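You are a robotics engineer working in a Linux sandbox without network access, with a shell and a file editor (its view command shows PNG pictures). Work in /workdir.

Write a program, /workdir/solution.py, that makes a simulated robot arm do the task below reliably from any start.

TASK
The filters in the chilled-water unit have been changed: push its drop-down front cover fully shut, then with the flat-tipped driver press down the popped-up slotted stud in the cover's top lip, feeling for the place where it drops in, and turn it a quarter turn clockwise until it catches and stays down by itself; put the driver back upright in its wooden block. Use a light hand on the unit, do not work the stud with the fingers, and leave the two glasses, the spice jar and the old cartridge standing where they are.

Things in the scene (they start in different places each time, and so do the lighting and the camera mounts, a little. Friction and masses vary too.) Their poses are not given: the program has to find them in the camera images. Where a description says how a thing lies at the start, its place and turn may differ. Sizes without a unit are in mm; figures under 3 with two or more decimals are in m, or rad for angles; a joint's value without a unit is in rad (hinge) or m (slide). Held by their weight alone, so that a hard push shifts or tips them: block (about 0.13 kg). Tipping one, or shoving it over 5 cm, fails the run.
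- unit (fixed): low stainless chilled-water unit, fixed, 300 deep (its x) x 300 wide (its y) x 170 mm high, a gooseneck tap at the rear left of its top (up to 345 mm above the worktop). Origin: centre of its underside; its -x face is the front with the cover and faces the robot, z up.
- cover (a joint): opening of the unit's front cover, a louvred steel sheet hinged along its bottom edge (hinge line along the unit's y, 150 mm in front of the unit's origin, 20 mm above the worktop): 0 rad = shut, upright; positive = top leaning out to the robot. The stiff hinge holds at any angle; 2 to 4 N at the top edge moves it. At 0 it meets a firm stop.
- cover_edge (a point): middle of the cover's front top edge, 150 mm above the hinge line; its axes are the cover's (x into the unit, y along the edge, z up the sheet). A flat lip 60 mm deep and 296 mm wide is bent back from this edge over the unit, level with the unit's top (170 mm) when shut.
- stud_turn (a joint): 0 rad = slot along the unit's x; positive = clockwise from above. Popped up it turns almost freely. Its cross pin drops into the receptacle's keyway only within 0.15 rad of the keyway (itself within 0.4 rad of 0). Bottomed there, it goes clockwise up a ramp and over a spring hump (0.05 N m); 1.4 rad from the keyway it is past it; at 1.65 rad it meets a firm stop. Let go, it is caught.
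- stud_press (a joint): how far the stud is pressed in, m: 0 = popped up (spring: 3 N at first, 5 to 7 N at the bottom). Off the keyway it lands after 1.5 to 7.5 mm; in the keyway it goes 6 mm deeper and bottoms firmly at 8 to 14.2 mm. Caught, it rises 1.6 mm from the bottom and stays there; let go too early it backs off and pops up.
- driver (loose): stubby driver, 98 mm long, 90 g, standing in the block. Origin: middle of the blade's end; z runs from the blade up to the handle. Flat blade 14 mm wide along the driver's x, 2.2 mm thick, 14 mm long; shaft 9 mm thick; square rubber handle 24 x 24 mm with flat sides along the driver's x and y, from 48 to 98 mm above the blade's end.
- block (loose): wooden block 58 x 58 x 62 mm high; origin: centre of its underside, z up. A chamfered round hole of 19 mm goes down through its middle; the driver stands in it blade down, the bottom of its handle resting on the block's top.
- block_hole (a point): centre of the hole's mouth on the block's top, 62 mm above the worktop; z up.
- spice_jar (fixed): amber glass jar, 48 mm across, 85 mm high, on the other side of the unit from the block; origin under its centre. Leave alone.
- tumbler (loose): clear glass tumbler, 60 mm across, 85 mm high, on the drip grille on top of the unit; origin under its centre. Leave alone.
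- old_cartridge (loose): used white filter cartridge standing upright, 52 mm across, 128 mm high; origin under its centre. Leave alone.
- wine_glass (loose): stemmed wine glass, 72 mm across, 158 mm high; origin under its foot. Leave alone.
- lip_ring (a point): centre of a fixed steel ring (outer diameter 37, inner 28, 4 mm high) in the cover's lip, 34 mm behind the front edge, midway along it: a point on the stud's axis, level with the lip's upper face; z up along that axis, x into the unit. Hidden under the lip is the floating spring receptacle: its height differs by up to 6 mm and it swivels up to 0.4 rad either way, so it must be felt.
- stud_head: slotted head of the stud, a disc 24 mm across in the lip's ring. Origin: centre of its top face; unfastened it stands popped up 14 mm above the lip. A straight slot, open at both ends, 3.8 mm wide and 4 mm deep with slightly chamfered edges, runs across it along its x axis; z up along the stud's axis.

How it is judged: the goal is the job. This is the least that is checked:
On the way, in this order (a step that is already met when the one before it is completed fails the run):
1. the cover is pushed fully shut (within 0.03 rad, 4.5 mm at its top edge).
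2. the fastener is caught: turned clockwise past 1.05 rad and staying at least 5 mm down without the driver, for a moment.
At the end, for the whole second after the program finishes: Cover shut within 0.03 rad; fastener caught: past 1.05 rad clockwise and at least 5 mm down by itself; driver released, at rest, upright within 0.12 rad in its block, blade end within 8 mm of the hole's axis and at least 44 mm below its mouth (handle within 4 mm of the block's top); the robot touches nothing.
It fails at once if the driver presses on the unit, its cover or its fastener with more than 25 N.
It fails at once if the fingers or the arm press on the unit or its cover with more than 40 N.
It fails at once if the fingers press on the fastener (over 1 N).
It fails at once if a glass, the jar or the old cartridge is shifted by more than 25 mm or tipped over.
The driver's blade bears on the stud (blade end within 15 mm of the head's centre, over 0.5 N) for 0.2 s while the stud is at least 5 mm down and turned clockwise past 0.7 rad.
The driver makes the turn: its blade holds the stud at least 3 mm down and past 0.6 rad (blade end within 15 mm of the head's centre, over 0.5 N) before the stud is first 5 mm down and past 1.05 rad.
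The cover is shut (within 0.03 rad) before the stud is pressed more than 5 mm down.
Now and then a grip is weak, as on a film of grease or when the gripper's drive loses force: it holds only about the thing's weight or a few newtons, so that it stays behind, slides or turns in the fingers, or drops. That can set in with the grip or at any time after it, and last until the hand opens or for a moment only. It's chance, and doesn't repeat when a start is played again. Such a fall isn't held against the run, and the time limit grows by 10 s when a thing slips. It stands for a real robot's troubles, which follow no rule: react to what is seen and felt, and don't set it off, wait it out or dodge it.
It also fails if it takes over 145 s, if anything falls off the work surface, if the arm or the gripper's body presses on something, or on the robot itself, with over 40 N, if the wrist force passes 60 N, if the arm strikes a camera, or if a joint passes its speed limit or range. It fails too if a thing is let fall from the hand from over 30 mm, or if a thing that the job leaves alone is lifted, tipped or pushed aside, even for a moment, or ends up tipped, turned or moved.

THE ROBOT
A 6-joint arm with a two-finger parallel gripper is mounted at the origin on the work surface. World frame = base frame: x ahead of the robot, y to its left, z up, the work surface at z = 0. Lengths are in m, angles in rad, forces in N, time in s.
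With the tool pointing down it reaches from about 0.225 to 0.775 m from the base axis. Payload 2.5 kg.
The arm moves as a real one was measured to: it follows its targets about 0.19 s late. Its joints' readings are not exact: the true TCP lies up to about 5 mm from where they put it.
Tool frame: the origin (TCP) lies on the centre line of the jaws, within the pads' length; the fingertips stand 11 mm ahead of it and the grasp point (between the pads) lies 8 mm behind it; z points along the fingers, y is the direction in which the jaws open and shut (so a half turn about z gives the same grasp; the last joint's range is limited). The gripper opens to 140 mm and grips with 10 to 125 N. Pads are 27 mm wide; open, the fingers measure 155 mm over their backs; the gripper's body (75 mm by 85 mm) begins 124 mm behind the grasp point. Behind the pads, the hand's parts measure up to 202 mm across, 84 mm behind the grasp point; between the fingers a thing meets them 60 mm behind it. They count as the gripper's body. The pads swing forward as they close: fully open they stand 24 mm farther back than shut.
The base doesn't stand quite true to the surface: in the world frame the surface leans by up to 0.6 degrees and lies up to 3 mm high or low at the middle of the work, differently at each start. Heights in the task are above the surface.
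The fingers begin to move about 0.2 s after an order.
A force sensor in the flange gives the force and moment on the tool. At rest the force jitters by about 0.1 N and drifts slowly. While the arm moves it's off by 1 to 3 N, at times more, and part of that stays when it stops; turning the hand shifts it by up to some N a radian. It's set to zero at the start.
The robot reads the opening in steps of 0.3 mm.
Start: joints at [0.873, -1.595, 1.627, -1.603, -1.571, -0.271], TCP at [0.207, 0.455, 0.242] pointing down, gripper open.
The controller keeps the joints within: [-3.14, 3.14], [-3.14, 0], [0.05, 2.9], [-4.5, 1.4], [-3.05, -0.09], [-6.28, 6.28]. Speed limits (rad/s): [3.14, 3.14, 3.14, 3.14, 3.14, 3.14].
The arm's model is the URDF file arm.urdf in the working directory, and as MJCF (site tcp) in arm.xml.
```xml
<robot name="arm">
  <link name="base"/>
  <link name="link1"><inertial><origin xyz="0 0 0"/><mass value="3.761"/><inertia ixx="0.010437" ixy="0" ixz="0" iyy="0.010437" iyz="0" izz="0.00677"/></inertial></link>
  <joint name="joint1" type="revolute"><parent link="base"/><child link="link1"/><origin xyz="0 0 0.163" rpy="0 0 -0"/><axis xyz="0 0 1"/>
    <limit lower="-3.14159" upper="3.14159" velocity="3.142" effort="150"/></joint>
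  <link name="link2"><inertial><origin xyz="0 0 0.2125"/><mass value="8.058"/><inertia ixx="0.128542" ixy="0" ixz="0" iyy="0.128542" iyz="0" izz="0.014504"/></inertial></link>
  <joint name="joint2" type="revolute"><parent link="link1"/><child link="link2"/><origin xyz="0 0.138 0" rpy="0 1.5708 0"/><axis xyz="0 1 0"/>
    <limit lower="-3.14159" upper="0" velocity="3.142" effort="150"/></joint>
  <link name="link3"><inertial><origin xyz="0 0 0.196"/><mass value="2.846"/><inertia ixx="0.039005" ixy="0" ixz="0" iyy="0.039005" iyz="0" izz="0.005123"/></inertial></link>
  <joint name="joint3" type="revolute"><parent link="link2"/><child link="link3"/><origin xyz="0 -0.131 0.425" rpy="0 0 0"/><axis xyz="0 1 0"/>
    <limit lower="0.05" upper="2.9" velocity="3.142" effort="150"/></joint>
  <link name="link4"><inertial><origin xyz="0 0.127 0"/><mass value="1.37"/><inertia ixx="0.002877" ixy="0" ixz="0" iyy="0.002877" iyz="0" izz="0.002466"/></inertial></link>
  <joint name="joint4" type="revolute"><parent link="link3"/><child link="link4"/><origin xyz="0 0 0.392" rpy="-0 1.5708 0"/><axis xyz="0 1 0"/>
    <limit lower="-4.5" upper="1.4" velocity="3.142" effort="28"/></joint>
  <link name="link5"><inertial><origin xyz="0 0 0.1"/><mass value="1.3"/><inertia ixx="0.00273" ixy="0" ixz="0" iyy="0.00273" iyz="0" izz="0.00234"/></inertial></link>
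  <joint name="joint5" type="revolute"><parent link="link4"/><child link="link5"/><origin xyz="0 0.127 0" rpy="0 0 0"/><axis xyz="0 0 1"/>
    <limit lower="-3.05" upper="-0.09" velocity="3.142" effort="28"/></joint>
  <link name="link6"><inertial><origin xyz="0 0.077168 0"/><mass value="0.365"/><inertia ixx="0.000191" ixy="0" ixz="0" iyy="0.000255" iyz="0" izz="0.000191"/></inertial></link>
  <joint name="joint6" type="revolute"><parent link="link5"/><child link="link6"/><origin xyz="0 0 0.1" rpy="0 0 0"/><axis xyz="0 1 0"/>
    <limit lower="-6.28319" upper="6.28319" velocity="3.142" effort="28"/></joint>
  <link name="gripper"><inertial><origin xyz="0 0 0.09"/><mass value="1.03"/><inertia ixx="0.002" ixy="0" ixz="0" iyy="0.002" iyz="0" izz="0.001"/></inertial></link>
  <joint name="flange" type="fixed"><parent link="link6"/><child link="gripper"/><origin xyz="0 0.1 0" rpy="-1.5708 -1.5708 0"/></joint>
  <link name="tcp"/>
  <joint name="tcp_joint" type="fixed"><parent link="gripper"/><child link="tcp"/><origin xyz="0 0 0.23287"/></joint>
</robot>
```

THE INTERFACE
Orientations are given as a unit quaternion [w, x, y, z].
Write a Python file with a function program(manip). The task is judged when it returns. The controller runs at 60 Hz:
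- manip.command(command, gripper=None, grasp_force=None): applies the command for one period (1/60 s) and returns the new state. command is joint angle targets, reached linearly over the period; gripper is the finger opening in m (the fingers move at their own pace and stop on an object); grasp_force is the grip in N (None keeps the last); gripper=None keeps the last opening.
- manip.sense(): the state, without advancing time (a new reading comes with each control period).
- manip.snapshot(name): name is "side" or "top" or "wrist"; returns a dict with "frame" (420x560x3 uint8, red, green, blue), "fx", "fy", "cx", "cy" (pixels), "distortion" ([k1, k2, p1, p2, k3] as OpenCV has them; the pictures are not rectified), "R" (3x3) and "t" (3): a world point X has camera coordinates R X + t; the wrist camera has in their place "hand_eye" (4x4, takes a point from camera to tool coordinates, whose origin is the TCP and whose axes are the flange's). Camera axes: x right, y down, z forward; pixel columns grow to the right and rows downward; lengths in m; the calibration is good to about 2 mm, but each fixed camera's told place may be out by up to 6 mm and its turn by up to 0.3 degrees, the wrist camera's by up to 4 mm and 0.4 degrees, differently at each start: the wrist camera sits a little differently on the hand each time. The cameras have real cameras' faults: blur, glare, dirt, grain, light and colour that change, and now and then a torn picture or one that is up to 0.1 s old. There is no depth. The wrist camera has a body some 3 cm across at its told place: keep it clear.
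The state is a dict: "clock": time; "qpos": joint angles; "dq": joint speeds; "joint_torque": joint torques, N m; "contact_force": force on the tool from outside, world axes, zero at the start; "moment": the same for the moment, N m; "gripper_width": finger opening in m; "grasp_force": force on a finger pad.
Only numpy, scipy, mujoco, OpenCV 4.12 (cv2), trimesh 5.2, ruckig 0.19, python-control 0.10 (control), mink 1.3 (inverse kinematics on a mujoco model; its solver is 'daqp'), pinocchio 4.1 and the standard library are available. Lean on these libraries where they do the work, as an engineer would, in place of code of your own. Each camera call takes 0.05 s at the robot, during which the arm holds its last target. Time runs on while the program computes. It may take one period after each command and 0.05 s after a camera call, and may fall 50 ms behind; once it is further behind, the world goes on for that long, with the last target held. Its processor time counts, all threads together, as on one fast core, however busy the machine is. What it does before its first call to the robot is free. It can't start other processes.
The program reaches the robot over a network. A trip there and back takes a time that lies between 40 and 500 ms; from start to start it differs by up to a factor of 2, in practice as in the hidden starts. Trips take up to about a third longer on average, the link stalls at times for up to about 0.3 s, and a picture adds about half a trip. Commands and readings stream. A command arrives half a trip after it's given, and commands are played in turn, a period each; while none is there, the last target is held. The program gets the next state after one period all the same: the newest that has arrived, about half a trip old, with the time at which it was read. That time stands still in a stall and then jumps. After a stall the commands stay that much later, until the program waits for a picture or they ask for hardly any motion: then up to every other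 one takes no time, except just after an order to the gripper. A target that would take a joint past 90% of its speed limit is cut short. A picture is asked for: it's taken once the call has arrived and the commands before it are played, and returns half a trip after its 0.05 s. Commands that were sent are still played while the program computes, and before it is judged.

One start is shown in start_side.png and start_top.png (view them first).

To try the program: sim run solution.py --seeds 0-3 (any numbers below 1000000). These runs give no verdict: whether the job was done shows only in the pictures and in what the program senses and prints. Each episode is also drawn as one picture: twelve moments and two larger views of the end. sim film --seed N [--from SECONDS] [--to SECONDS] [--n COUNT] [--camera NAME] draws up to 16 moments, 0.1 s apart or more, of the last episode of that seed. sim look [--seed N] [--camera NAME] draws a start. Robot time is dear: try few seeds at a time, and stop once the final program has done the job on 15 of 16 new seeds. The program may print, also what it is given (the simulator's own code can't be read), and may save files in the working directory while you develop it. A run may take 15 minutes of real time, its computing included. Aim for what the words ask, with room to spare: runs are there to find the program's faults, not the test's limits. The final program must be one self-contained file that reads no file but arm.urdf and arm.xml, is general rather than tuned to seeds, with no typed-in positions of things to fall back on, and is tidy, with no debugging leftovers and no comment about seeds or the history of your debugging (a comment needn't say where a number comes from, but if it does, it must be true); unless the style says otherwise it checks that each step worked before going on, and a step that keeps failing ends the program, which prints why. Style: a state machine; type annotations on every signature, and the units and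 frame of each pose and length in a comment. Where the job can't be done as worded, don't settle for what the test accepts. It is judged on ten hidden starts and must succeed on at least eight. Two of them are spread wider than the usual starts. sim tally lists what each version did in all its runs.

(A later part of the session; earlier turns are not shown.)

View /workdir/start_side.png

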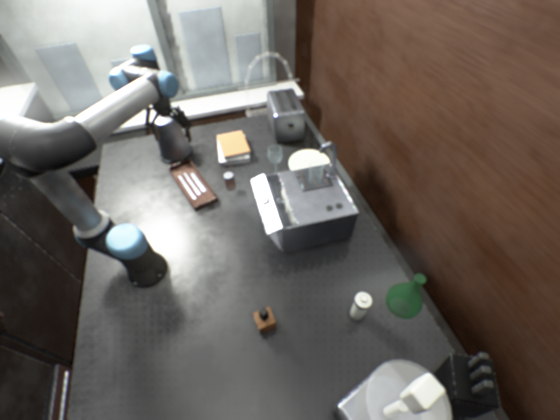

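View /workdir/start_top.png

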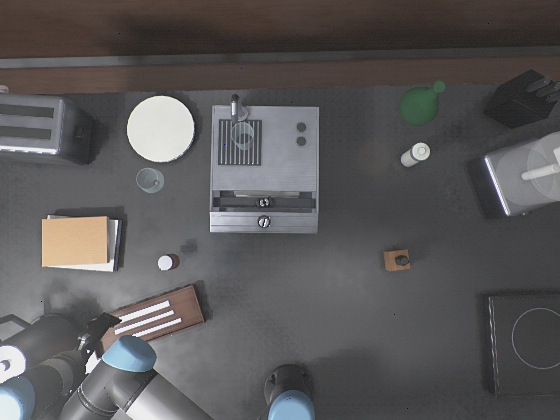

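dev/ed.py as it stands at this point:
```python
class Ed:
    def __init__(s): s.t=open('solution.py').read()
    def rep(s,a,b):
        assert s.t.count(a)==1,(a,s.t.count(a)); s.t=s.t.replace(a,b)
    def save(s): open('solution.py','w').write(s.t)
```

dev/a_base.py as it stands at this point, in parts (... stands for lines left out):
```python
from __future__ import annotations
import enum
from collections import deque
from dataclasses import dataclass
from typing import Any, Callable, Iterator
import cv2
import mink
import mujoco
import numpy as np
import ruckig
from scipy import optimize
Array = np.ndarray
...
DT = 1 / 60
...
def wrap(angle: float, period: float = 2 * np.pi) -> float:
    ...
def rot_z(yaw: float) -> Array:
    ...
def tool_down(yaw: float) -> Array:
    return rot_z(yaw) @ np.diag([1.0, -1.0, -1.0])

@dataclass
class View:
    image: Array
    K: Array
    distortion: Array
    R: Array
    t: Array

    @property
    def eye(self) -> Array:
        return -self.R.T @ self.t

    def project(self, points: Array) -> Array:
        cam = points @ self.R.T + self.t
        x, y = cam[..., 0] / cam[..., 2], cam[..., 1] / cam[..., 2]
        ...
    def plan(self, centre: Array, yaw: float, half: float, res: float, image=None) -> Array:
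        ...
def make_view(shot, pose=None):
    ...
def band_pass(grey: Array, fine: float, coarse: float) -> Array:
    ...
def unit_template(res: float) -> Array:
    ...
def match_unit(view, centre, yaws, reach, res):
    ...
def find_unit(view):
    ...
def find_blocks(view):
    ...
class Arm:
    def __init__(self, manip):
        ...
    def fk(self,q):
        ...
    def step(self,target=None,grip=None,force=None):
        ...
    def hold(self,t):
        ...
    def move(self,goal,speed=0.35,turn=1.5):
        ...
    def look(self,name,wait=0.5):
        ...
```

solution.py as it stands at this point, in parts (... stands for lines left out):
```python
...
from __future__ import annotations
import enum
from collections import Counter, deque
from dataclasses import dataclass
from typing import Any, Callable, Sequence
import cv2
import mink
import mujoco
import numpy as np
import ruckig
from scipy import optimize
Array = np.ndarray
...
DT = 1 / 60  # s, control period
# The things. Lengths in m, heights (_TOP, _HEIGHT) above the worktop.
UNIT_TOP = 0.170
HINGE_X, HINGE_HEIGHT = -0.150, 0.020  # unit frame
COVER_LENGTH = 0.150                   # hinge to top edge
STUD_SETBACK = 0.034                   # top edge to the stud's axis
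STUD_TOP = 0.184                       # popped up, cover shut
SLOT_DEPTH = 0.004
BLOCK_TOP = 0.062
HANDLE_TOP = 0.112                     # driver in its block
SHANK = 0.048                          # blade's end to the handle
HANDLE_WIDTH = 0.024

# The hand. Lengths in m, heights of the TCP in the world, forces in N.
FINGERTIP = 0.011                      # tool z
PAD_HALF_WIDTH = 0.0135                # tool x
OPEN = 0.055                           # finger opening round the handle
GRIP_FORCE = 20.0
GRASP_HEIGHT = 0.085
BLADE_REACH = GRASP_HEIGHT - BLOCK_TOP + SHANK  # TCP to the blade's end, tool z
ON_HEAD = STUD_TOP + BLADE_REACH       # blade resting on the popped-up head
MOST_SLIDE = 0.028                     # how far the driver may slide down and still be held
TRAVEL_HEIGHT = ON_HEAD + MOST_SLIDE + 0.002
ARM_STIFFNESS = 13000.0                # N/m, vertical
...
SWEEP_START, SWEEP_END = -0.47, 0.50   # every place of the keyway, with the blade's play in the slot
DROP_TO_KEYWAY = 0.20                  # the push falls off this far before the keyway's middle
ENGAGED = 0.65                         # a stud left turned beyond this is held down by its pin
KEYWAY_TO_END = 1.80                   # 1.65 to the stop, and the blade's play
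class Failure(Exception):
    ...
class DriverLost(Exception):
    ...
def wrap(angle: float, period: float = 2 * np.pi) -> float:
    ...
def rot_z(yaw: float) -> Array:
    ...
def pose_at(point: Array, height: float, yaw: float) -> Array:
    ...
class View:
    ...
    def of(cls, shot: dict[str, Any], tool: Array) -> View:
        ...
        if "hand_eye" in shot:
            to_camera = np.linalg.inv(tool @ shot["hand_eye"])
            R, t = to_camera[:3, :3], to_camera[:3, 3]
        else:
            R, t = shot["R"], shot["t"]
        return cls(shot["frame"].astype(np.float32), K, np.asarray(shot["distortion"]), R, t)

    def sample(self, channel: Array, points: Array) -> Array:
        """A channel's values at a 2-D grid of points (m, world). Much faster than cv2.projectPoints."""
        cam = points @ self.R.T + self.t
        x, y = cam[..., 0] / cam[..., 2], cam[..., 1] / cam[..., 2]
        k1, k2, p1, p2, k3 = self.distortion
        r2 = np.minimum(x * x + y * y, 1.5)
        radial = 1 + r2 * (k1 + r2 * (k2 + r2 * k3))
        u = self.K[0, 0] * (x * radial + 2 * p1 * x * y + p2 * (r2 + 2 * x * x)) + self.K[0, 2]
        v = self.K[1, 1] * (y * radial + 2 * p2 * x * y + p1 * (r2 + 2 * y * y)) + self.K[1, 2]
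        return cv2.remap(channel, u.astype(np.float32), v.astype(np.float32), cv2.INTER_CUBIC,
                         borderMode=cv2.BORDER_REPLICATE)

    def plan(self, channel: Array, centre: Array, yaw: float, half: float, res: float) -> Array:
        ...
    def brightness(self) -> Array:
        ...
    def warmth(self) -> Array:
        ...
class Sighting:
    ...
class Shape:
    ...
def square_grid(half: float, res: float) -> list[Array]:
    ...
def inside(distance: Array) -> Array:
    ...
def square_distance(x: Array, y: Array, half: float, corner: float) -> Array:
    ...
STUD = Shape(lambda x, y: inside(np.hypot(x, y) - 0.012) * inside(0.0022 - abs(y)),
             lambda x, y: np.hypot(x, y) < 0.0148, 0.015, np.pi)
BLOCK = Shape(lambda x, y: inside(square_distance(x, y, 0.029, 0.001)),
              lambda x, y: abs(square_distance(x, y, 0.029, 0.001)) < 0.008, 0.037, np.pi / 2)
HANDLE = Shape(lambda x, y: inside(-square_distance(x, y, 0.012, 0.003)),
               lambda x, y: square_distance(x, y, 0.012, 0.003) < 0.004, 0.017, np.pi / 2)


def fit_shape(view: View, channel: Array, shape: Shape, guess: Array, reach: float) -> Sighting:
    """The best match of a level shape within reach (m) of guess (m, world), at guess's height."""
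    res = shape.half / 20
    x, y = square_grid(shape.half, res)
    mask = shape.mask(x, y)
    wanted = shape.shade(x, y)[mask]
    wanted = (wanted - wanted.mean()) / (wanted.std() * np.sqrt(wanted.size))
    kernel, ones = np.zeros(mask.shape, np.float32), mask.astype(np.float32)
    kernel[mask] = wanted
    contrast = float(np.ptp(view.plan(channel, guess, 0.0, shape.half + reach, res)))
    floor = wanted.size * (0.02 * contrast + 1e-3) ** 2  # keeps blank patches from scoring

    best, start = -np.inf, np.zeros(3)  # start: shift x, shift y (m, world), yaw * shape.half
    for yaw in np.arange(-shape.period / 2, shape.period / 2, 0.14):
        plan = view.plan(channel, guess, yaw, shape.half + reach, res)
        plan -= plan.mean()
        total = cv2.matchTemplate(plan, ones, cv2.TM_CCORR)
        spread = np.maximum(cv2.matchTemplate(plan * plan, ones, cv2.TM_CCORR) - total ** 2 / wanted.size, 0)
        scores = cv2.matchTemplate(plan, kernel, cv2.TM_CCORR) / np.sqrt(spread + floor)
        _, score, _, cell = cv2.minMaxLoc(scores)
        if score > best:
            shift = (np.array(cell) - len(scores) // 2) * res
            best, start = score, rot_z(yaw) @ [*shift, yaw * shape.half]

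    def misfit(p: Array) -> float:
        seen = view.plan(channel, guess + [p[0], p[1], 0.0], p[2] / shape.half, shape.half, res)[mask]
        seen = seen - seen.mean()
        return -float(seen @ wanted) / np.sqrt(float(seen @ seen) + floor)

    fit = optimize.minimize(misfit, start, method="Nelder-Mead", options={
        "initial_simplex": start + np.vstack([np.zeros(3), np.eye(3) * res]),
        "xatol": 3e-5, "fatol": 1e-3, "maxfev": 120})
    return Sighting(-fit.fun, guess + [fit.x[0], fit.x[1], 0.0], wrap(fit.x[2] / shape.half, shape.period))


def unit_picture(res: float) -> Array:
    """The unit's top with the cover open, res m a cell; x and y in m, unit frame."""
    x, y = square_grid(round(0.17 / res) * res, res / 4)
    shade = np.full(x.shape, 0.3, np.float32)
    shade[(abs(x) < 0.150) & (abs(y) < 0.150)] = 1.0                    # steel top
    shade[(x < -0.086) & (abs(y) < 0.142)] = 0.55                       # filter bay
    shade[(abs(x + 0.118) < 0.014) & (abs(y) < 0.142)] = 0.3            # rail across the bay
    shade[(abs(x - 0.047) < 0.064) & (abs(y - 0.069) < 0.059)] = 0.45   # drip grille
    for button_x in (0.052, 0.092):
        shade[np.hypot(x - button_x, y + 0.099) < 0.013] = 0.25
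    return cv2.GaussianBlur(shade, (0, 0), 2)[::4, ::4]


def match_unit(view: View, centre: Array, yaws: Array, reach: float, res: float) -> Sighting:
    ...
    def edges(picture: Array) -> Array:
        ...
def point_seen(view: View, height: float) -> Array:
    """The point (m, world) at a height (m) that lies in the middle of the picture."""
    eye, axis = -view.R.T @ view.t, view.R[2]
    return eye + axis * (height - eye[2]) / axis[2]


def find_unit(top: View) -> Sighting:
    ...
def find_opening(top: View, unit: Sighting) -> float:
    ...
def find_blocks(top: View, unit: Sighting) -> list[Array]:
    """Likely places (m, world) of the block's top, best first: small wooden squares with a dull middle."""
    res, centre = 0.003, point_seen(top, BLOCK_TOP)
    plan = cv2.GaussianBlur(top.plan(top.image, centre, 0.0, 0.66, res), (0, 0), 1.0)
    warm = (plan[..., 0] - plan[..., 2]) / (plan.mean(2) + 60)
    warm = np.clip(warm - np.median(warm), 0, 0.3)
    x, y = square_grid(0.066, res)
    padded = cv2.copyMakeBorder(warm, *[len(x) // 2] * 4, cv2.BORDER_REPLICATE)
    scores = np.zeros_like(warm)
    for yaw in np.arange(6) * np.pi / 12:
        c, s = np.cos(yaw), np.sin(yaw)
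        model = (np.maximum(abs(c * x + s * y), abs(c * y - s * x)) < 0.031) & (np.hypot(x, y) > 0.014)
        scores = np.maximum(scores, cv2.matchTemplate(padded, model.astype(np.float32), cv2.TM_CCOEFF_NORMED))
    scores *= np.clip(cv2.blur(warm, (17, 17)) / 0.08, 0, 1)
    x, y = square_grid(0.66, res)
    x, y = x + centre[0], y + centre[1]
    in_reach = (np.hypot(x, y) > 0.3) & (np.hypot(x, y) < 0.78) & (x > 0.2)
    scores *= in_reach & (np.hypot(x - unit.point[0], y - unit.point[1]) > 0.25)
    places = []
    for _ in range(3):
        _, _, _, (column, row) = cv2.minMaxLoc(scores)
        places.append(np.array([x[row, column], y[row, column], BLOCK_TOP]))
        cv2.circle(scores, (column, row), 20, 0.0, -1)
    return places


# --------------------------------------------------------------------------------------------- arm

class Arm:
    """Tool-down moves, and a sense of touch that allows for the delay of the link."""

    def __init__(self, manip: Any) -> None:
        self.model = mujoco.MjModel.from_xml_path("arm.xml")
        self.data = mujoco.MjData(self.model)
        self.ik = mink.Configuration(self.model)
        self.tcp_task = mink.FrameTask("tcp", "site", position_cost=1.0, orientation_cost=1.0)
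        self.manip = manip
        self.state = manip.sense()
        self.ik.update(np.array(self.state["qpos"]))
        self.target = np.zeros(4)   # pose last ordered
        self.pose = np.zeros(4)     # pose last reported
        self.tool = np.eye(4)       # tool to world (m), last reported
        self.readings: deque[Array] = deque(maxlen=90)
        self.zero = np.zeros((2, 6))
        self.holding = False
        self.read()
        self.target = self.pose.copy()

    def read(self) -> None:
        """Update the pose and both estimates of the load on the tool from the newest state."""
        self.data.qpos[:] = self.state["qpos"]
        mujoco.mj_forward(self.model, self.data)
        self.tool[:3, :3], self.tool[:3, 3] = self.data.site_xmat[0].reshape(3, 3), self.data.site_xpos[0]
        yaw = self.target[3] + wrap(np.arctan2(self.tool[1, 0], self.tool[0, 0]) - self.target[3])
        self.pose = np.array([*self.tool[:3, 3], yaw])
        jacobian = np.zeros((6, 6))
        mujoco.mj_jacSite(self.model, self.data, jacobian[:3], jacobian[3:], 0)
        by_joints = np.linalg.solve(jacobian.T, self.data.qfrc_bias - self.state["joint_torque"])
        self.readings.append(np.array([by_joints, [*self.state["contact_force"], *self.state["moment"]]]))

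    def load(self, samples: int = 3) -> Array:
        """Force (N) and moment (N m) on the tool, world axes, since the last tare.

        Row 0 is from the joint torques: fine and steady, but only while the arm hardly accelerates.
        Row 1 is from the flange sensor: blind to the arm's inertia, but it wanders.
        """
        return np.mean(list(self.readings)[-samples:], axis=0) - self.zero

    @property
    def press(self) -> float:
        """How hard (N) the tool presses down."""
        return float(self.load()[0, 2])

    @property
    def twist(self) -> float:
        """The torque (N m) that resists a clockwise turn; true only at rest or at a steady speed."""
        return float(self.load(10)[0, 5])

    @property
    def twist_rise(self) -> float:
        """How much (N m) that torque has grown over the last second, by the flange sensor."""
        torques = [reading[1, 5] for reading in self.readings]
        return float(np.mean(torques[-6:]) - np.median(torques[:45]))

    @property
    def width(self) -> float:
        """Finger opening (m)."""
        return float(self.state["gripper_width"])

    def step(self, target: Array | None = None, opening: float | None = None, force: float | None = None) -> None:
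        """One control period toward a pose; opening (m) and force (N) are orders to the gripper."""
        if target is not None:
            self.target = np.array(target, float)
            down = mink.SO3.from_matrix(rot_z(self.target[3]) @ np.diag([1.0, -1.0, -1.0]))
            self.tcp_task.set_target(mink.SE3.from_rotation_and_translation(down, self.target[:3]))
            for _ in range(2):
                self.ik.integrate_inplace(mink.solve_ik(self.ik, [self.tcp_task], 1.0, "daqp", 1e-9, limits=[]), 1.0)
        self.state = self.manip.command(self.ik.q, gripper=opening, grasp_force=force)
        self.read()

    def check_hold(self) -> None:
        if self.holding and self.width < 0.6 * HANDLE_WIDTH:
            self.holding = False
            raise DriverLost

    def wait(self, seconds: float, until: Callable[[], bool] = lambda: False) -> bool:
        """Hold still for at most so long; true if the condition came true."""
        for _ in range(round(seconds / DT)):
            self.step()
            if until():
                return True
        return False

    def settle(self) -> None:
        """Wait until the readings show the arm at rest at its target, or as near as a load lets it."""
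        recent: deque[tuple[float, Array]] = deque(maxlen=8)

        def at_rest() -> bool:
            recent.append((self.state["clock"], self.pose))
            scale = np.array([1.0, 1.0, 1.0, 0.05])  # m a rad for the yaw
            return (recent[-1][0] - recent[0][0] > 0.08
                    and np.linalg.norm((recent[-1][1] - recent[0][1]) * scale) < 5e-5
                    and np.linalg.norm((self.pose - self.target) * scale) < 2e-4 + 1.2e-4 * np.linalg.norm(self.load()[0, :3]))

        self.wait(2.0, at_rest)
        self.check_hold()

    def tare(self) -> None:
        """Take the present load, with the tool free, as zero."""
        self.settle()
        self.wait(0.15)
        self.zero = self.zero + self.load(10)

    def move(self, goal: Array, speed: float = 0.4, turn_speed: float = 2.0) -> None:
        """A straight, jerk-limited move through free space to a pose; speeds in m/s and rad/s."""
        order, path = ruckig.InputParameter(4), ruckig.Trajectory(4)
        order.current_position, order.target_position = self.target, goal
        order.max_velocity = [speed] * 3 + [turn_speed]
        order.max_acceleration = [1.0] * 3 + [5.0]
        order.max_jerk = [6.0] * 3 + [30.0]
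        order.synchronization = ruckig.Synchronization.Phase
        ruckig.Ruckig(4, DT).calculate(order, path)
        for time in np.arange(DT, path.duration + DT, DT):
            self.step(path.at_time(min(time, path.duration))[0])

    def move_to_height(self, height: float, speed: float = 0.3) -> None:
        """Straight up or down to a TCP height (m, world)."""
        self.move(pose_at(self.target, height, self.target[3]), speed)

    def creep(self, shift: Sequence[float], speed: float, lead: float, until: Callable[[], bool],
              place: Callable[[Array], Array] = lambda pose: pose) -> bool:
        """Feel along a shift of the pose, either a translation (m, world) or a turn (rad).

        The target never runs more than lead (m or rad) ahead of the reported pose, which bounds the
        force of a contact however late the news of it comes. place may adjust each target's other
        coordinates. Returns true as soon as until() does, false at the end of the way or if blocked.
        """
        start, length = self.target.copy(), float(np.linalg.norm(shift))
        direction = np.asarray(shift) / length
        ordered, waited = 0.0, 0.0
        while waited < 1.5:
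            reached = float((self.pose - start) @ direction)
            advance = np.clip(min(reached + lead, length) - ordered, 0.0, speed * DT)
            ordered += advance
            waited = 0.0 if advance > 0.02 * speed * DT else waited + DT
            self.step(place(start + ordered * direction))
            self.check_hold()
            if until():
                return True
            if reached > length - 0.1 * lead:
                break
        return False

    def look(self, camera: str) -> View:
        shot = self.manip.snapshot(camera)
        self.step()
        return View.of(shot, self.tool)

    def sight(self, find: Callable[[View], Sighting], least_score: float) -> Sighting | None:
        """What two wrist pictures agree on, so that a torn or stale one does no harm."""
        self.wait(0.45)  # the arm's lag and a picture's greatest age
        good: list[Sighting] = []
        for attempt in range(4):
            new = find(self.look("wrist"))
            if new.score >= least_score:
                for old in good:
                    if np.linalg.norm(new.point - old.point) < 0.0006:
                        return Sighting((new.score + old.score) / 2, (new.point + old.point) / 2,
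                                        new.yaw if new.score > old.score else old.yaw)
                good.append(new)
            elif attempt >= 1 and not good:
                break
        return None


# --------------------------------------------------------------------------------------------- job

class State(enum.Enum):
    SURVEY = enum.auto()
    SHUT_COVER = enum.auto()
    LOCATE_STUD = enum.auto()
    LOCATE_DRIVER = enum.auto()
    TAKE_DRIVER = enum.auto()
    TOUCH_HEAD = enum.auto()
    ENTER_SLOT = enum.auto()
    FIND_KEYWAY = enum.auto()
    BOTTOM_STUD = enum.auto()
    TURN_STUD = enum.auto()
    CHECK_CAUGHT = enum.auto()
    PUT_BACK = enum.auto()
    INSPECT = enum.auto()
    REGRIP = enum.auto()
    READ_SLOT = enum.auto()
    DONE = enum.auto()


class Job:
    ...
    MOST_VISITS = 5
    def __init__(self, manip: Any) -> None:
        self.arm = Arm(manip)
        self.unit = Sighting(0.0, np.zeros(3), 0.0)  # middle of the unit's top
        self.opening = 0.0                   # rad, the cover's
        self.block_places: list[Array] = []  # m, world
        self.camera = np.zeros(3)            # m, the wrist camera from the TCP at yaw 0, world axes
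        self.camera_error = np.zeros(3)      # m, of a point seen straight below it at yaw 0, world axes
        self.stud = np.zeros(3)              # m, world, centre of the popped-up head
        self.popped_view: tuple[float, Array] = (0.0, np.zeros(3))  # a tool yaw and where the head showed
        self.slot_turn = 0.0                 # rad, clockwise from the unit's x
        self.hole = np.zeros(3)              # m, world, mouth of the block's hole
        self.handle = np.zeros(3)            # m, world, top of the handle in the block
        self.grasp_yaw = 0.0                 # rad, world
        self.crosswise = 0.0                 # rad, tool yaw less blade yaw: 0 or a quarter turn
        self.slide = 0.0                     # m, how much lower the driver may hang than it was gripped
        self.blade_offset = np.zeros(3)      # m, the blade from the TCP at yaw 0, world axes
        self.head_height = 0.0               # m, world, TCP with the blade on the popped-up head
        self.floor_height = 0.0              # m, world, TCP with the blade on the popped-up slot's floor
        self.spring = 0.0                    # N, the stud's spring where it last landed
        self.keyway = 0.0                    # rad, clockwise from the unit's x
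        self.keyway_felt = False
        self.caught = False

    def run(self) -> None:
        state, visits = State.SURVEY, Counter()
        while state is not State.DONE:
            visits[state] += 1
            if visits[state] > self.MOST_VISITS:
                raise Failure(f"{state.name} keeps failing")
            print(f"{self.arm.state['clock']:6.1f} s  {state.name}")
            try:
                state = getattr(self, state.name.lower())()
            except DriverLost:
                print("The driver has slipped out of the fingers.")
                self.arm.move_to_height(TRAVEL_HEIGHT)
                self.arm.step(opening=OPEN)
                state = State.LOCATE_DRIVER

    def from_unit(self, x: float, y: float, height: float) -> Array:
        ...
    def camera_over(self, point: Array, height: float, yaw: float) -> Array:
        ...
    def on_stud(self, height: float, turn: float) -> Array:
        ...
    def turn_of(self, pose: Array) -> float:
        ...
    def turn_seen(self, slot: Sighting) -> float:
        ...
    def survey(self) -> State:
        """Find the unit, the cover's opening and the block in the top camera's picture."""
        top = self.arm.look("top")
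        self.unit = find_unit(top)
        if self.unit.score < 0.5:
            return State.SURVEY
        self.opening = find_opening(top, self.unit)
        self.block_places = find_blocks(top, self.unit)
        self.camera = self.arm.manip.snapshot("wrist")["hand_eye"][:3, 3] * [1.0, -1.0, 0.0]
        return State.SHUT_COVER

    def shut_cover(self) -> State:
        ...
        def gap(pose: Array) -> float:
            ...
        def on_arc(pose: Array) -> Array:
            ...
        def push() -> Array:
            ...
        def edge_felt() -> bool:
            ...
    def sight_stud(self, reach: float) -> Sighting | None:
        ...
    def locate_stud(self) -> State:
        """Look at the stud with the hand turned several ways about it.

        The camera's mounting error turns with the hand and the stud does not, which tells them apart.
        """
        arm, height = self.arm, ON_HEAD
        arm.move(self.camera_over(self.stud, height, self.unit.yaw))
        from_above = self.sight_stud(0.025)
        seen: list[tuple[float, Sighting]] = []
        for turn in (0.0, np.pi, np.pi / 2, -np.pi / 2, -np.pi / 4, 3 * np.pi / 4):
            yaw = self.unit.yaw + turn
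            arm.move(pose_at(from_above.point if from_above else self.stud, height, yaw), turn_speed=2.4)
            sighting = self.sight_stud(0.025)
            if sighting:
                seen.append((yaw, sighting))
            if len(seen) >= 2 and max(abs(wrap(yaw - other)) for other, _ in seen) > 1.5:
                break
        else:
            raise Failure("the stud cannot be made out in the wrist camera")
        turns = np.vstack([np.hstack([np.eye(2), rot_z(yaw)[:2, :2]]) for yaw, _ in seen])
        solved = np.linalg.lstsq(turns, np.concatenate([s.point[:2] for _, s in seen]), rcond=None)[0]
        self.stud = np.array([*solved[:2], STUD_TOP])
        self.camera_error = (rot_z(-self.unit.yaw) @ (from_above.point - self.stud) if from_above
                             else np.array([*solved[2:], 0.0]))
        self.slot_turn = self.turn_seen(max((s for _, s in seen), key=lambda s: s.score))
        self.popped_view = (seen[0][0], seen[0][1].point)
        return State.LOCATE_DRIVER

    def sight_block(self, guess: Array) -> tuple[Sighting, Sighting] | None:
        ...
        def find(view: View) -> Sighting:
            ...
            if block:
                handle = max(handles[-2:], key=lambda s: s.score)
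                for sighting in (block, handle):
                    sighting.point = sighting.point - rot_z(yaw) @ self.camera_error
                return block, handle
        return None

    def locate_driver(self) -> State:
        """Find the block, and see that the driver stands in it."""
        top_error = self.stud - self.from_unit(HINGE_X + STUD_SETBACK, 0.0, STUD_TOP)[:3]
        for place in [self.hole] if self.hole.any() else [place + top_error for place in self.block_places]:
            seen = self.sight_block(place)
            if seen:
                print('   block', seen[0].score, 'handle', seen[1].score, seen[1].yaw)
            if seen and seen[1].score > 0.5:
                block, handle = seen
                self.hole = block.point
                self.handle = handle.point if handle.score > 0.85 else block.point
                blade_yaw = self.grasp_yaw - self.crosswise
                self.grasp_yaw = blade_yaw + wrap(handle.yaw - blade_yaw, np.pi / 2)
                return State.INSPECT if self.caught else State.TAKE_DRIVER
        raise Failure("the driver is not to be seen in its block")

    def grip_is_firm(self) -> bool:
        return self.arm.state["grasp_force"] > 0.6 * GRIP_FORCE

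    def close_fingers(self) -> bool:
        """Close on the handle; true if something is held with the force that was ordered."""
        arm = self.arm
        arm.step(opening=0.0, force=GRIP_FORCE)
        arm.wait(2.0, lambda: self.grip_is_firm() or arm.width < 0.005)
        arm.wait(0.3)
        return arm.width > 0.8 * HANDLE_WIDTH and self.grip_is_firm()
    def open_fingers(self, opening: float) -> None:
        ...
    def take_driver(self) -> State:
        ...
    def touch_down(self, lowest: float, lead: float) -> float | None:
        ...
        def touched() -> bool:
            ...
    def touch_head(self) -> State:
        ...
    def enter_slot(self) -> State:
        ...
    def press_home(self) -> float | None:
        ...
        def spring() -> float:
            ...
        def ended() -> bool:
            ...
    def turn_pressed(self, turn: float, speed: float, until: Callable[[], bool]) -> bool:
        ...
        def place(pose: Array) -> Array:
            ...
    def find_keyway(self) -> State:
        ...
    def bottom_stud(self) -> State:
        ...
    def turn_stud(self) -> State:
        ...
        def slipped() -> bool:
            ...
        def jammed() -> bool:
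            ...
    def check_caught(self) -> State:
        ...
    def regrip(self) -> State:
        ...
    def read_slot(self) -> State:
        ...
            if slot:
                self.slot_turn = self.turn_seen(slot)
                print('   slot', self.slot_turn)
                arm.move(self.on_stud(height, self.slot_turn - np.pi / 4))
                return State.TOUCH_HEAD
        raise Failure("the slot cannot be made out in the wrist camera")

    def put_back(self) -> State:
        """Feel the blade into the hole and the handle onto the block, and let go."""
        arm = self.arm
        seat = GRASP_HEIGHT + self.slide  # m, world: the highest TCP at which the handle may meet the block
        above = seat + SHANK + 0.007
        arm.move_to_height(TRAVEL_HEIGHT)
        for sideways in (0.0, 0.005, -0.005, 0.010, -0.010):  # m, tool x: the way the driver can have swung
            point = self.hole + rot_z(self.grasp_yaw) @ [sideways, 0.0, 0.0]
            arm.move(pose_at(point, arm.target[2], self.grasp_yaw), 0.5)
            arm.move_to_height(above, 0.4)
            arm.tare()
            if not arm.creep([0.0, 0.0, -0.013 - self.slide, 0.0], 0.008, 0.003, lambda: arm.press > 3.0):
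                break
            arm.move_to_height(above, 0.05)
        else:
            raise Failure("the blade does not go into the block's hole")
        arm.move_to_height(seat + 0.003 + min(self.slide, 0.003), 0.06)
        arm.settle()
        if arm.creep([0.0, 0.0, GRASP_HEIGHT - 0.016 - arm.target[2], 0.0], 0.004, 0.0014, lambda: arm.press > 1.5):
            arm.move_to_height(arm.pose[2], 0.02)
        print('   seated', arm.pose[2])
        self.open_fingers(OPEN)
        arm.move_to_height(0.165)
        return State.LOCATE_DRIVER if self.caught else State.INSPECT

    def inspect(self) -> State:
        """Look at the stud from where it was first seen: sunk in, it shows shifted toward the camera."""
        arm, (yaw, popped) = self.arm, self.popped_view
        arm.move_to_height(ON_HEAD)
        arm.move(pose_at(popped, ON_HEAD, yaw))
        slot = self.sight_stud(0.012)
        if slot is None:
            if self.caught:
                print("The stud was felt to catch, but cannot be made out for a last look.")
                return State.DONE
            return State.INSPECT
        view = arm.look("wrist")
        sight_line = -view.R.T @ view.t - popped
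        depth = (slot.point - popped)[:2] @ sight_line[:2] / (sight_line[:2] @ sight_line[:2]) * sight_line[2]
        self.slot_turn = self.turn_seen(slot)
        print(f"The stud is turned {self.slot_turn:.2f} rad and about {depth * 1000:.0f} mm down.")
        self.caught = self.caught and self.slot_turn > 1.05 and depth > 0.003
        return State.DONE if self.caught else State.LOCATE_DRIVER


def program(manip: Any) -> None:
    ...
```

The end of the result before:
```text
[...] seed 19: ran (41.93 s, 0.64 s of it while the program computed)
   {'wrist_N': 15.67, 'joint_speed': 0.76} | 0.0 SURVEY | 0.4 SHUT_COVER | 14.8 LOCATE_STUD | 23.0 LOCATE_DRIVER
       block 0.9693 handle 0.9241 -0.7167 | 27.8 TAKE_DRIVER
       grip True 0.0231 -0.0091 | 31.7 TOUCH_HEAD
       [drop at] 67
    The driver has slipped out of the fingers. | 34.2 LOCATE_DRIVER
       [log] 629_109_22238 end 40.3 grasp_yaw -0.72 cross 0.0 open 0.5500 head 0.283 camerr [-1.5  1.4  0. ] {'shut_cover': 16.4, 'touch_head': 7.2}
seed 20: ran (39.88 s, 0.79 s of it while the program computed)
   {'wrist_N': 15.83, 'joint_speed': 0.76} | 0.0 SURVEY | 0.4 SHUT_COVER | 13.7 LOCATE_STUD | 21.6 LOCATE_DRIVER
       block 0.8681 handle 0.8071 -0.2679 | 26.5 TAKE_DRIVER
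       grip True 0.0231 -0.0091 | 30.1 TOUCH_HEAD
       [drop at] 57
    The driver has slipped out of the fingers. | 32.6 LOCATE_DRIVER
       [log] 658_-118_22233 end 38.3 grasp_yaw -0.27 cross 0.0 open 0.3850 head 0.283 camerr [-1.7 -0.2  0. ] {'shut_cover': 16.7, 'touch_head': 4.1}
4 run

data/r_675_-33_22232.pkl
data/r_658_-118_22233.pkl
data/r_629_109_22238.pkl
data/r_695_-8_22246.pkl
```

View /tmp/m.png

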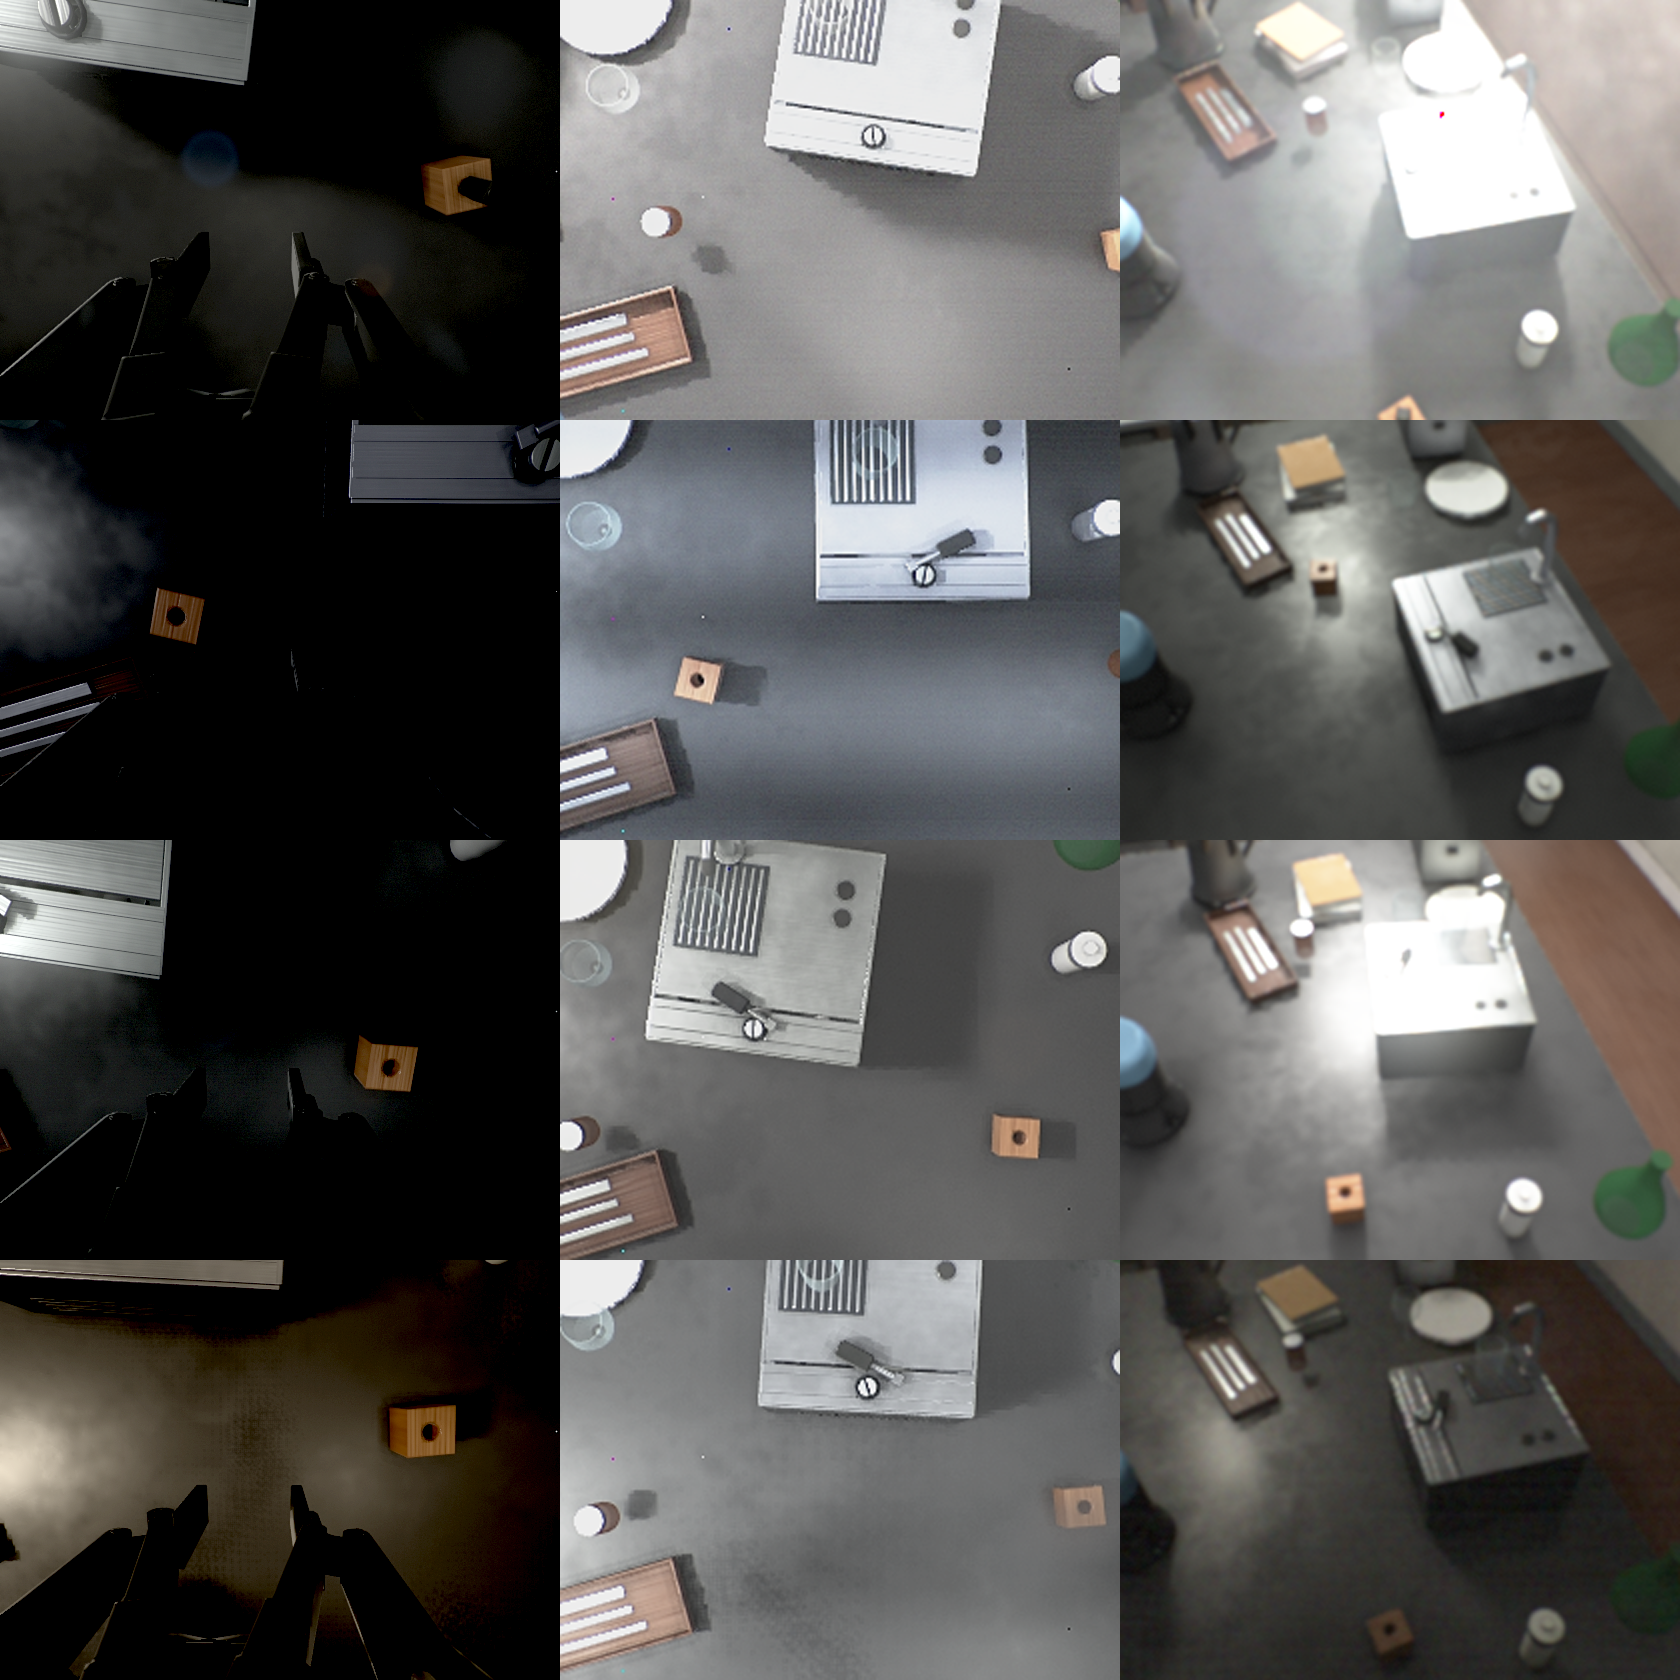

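```bash
cd /workdir; cat > dev/edit5.py <<'E'
from ed import Ed
e=Ed()
e.rep('''    def sample(self, channel: Array, points: Array) -> Array:
        """A channel's values at a 2-D grid of points (m, world). Much faster than cv2.projectPoints."""
''','''    def pixels(self, points: Array) -> Array:
        """Column and row of points (m, world). Much faster on big grids than cv2.projectPoints."""
''')
e.rep('''        return cv2.remap(channel, u.astype(np.float32), v.astype(np.float32), cv2.INTER_CUBIC,
                         borderMode=cv2.BORDER_REPLICATE)
''','''        return np.stack([u, v], -1).astype(np.float32)

    def sample(self, channel: Array, points: Array) -> Array:
        """A channel's values at a 2-D grid of points (m, world)."""
        return cv2.remap(channel, self.pixels(points), None, cv2.INTER_CUBIC, borderMode=cv2.BORDER_REPLICATE)
''')
e.rep('''

def fit_shape(''','''

def lying_driver(handle: float, shank: float) -> Shape:
    """The driver on its side with these shades; origin in the middle of the handle, x toward the blade."""
    return Shape(lambda x, y: (handle * inside(np.maximum(abs(x) - 0.025, abs(y) - 0.012))
                               + shank * inside(np.maximum(abs(x - 0.049) - 0.024, abs(y) - 0.0045))),
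                 lambda x, y: (x > -0.036) & (abs(y) < 0.024), 0.08, 2 * np.pi)


def fit_shape(''')
e.rep('''# --------------------------------------------------------------------------------------------- arm''','''def find_fallen(top: View, before: View, unit: Sighting, block: Array) -> Sighting:
    """The handle of the fallen driver, on the unit or on the worktop about the block (m, world).

    It is what is new since the picture before, and shows by its dark handle or by its bright shank.
    """
    change = top.brightness() - before.brightness()
    change -= cv2.GaussianBlur(change, (0, 0), 20)
    cv2.circle(change, np.round(top.pixels(block + [0.0, 0.0, 0.02])).astype(int), 13, 0.0, -1)
    change = cv2.GaussianBlur(change, (0, 0), 0.7)
    shapes = lying_driver(-1.0, -0.3), lying_driver(-0.5, 1.0)
    lift = [0.0, 0.0, HANDLE_WIDTH / 2]
    between = (block + unit.point) * [0.5, 0.5, 0.0] + lift
    found = max((fit_shape(top, change, shape, between, 0.27) for shape in shapes), key=lambda s: s.score)
    on_unit = top.eye + (found.point - top.eye) * (top.eye[2] - UNIT_TOP - lift[2]) / (top.eye[2] - lift[2])
    if max(abs(rot_z(-unit.yaw) @ (on_unit - unit.point))) < 0.150:
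        found = fit_shape(top, change, shapes[0], on_unit, 0.02)
    return found


# --------------------------------------------------------------------------------------------- arm''')
e.rep('''    def pixels(self''','''    @property
    def eye(self) -> Array:
        """The camera's place (m, world)."""
        return -self.R.T @ self.t

    def pixels(self''')
e.rep('''    eye, axis = -view.R.T @ view.t, view.R[2]
    return eye + axis * (height - eye[2]) / axis[2]''','''    return view.eye + view.R[2] * (height - view.eye[2]) / view.R[2, 2]''')
e.rep('''        view = arm.look("wrist")
        sight_line = -view.R.T @ view.t - popped
''','''        sight_line = arm.target[:3] + rot_z(yaw) @ self.camera - popped
''')
e.rep('* [1.0, -1.0, 0.0]','* [1.0, -1.0, -1.0]')
# tilt
e.rep('''        self.pose = np.zeros(4)     # pose last reported
''','''        self.tilt = 0.0             # rad about tool y, last ordered; positive leans the hand toward its yaw
        self.pose = np.zeros(4)     # pose last reported
''')
e.rep('''            down = mink.SO3.from_matrix(rot_z(self.target[3]) @ np.diag([1.0, -1.0, -1.0]))
            self.tcp_task.set_target(mink.SE3.from_rotation_and_translation(down, self.target[:3]))
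''','''            turn = mink.SO3.from_rpy_radians(np.pi, self.tilt, self.target[3])
            self.tcp_task.set_target(mink.SE3.from_rotation_and_translation(turn, self.target[:3]))
''')
a=e.t.index('    def move(self'); b=e.t.index('    def move_to_height')
e.t=e.t[:a]+'''    def move(self, goal: Array, speed: float = 0.4, turn_speed: float = 2.0, tilt: float | None = None) -> None:
        """A straight, jerk-limited move through free space to a pose and tilt (rad); speeds in m/s and rad/s."""
        order, path = ruckig.InputParameter(5), ruckig.Trajectory(5)
        order.current_position = [*self.target, self.tilt]
        order.target_position = [*goal, self.tilt if tilt is None else tilt]
        order.max_velocity = [speed] * 3 + [turn_speed, 0.9]
        order.max_acceleration = [1.0] * 3 + [5.0, 2.5]
        order.max_jerk = [6.0] * 3 + [30.0, 15.0]
        order.synchronization = ruckig.Synchronization.Phase
        ruckig.Ruckig(5, DT).calculate(order, path)
        for time in np.arange(DT, path.duration + DT, DT):
            *pose, self.tilt = path.at_time(min(time, path.duration))[0]
            self.step(np.array(pose))

'''+e.t[b:]
e.rep('''    READ_SLOT = enum.auto()
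''','''    READ_SLOT = enum.auto()
    FETCH_FALLEN = enum.auto()
    STAND_UP = enum.auto()
''')
e.rep('''                self.arm.move_to_height(TRAVEL_HEIGHT)
                self.arm.step(opening=OPEN)
''','''                self.arm.move_to_height(TRAVEL_HEIGHT)
                self.arm.step(opening=OPEN)
                self.arm.move(self.arm.target, tilt=0.0)
''')
e.rep('''        self.camera = np.zeros(3) ''','''        self.top_error = np.zeros(3)         # m, world, to add to what the top camera sees
        self.tidy_top: tuple[Array, View] | None = None  # a pose, and the top picture before any fall
        self.camera = np.zeros(3) ''')
e.rep('''        self.popped_view = (seen''','''        self.top_error = self.stud - self.from_unit(HINGE_X + STUD_SETBACK, 0.0, STUD_TOP)[:3]
        self.popped_view = (seen''')
a=e.t.index('    def locate_driver'); b=e.t.index('    def grip_is_firm')
e.t=e.t[:a]+'''    def locate_driver(self) -> State:
        """Find the block, and see that the driver stands in it."""
        for place in [self.hole] if self.tidy_top else [place + self.top_error for place in self.block_places]:
            seen = self.sight_block(place)
            if seen is None:
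                continue
            block, handle = seen
            print('   block', block.score, 'handle', handle.score, handle.yaw)
            if handle.score > 0.58:
                self.hole = block.point
                self.handle = handle.point if handle.score > 0.85 else block.point
                blade_yaw = self.grasp_yaw - self.crosswise
                self.grasp_yaw = blade_yaw + wrap(handle.yaw - blade_yaw, np.pi / 2)
                self.tidy_top = self.tidy_top or (self.arm.target.copy(), self.arm.look("top"))
                return State.INSPECT if self.caught else State.TAKE_DRIVER
            if self.tidy_top:
                self.hole = block.point
                return State.FETCH_FALLEN
        raise Failure("the driver's block cannot be found")

'''+e.t[b:]
a=e.t.index('    def put_back'); b=e.t.index('    def inspect')
e.t=e.t[:a]+'''    def lower_into_block(self, over_hole: Array, slack: float) -> None:
        """Feel the blade into the hole and the handle onto the block, and let go.

        over_hole is the pose at which the driver should be home; it may be so up to slack (m) higher.
        """
        arm, yaw = self.arm, over_hole[3]
        above = over_hole[2] + slack + SHANK + 0.007
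        for sideways in (0.0, 0.005, -0.005, 0.010, -0.010):  # m, tool x: the way the driver can have swung
            arm.move(pose_at(over_hole[:3] + rot_z(yaw) @ [sideways, 0.0, 0.0], arm.target[2], yaw), 0.5)
            arm.move_to_height(above, 0.4)
            arm.tare()
            if not arm.creep([0.0, 0.0, -0.013 - slack, 0.0], 0.008, 0.003, lambda: arm.press > 3.0):
                break
            print('   blocked', arm.pose[2])
            arm.move_to_height(above, 0.05)
        else:
            raise Failure("the blade does not go into the block's hole")
        arm.move_to_height(over_hole[2] + slack + 0.003 + min(slack, 0.003), 0.06)
        arm.settle()
        self.set_down(over_hole[2] - 0.016, 0.0015)
        print('   seated', arm.pose[2])
        self.open_fingers(OPEN)
        arm.move_to_height(0.165)

    def set_down(self, lowest: float, lead: float) -> None:
        """Lower until something bears, at most to a TCP height (m, world), and take the push off again."""
        arm = self.arm
        if not arm.creep([0.0, 0.0, lowest - arm.target[2], 0.0], 2.5 * lead, lead, lambda: arm.press > 0.7):
            raise Failure("nothing was felt under the hand")
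        arm.move_to_height(arm.pose[2], 0.02)

    def put_back(self) -> State:
        self.arm.move_to_height(TRAVEL_HEIGHT)
        self.lower_into_block(pose_at(self.hole, GRASP_HEIGHT, self.grasp_yaw), self.slide)
        return State.LOCATE_DRIVER if self.caught else State.INSPECT

    def hand_fits(self, pose: Array, on_unit: bool) -> bool:
        """Whether the open hand at a pose, down at a fallen driver, is clear of the things around."""
        def jaw_line(half: float) -> Array:
            """Points (m, world) along the way the jaws open, half (m) to either side."""
            return pose[:2] + np.outer(np.linspace(-half, half, 15), rot_z(pose[3])[:2, 1])

        def distance(half: float, point: Array) -> float:
            return float(np.linalg.norm(jaw_line(half) - point[:2], axis=1).min())

        if on_unit:
            return distance(0.022, self.stud) > 0.034 and distance(0.06, self.from_unit(*GRILLE, 0.0)) > 0.07
        x, y = ((jaw_line(0.06) - (self.unit.point + self.top_error)[:2]) @ rot_z(self.unit.yaw)[:2, :2]).T
        return (square_distance(x, y, 0.150, 0.0).min() > 0.025 and distance(0.035, self.hole) > 0.055
                and 0.28 < np.linalg.norm(pose[:2]) < 0.75)

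    def grip_lying(self, opening: float) -> None:
        """Close on the lying handle, loosening the fingers to an opening (m) to try again."""
        for _ in range(3):
            if self.close_fingers():
                self.arm.holding = True
                return
            if self.arm.width < 0.8 * HANDLE_WIDTH:
                raise DriverLost
            self.open_fingers(opening)
        raise Failure("no firm grip on the fallen driver")

    def fetch_fallen(self) -> State:
        """Pick up the fallen driver and lay it on the clear worktop before the unit, handle toward the block."""
        arm, (view_pose, before) = self.arm, self.tidy_top
        arm.move(view_pose)
        arm.step(opening=0.046)
        arm.wait(0.3)
        fallen = find_fallen(arm.look("top"), before, self.unit, self.hole - self.top_error)
        print('   fallen', fallen)
        if fallen.score < 0.45:
            return State.FETCH_FALLEN
        side = np.sign((rot_z(-self.unit.yaw) @ (self.hole - self.stud))[1])
        spot = self.from_unit(HINGE_X - 0.14, 0.0, 0.0) + [*self.top_error, side * np.pi / 2]
        # The TCP's height (m, world) leaves the fingertips 7 mm above what the driver lies on.
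        grasp = pose_at(fallen.point + self.top_error, fallen.point[2] - HANDLE_WIDTH / 2 + FINGERTIP + 0.007,
                        spot[3] + wrap(fallen.yaw + np.pi - spot[3]))
        if not self.hand_fits(grasp, fallen.point[2] > UNIT_TOP):
            raise Failure("the driver has fallen where the hand cannot safely reach it")
        arm.move_to_height(TRAVEL_HEIGHT)
        arm.move(pose_at(grasp, TRAVEL_HEIGHT, grasp[3]))
        arm.move_to_height(grasp[2] + 0.025)
        arm.tare()
        if arm.creep([0.0, 0.0, -0.025, 0.0], 0.012, 0.003, lambda: arm.press > 3.0):
            arm.move_to_height(TRAVEL_HEIGHT)
            return State.FETCH_FALLEN
        self.grip_lying(0.046)
        arm.move_to_height(TRAVEL_HEIGHT if grasp[2] > UNIT_TOP else 0.11)
        arm.move(pose_at(spot, arm.target[2], spot[3]))
        arm.move_to_height(FINGERTIP + 0.015)
        arm.tare()
        self.set_down(FINGERTIP - 0.008, 0.002)
        self.open_fingers(0.046)
        return State.STAND_UP

    def stand_up(self) -> State:
        """Grip the lying driver with the hand tilted one way; tilted as far the other way, it is upright."""
        arm, yaw = self.arm, self.arm.target[3]
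        corner = (FINGERTIP + PAD_HALF_WIDTH) / np.sqrt(2)  # m, the tilted pads' lowest corner below the TCP
        arm.move_to_height(0.04)
        arm.move(arm.target, tilt=np.pi / 4)
        arm.move_to_height(corner + 0.005)
        arm.tare()
        self.set_down(corner - 0.012, 0.002)
        arm.move_to_height(arm.target[2] + 0.005, 0.02)
        arm.wait(0.2)
        self.grip_lying(0.046)
        off_axis = corner - 0.003 + 0.005 - HANDLE_WIDTH / 2  # m, TCP from the driver's axis; open pads are 3 mm short
        arm.move_to_height(0.09)
        yaw -= 0.25 * np.sign(yaw - self.unit.yaw)  # leans the hand away from the unit
        over_hole = pose_at(self.hole - rot_z(yaw) @ [off_axis, 0.0, 0.0], BLOCK_TOP + 0.018, yaw)
        arm.move(pose_at((arm.target + over_hole) / 2, 0.20, yaw), tilt=-np.pi / 4)
        self.lower_into_block(over_hole, 0.012)
        arm.move(arm.target, tilt=0.0)
        return State.LOCATE_DRIVER

'''+e.t[b:]
e.rep('''BLOCK_TOP = 0.062
''','''GRILLE = (0.047, 0.069)                # unit frame; the tumbler stands near this, its middle
BLOCK_TOP = 0.062
''')
e.rep('(abs(x - 0.047) < 0.064) & (abs(y - 0.069) < 0.059)] = 0.45   # drip grille','(abs(x - GRILLE[0]) < 0.064) & (abs(y - GRILLE[1]) < 0.059)] = 0.45')
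e.save()
E
python dev/edit5.py
python - <<'E'
import mink,numpy as np
print(mink.SO3.from_rpy_radians(np.pi,.785,0).as_matrix().round(2))
E
```

```text
[[ 0.71  0.   -0.71]
 [-0.   -1.   -0.  ]
 [-0.71  0.   -0.71]]
```

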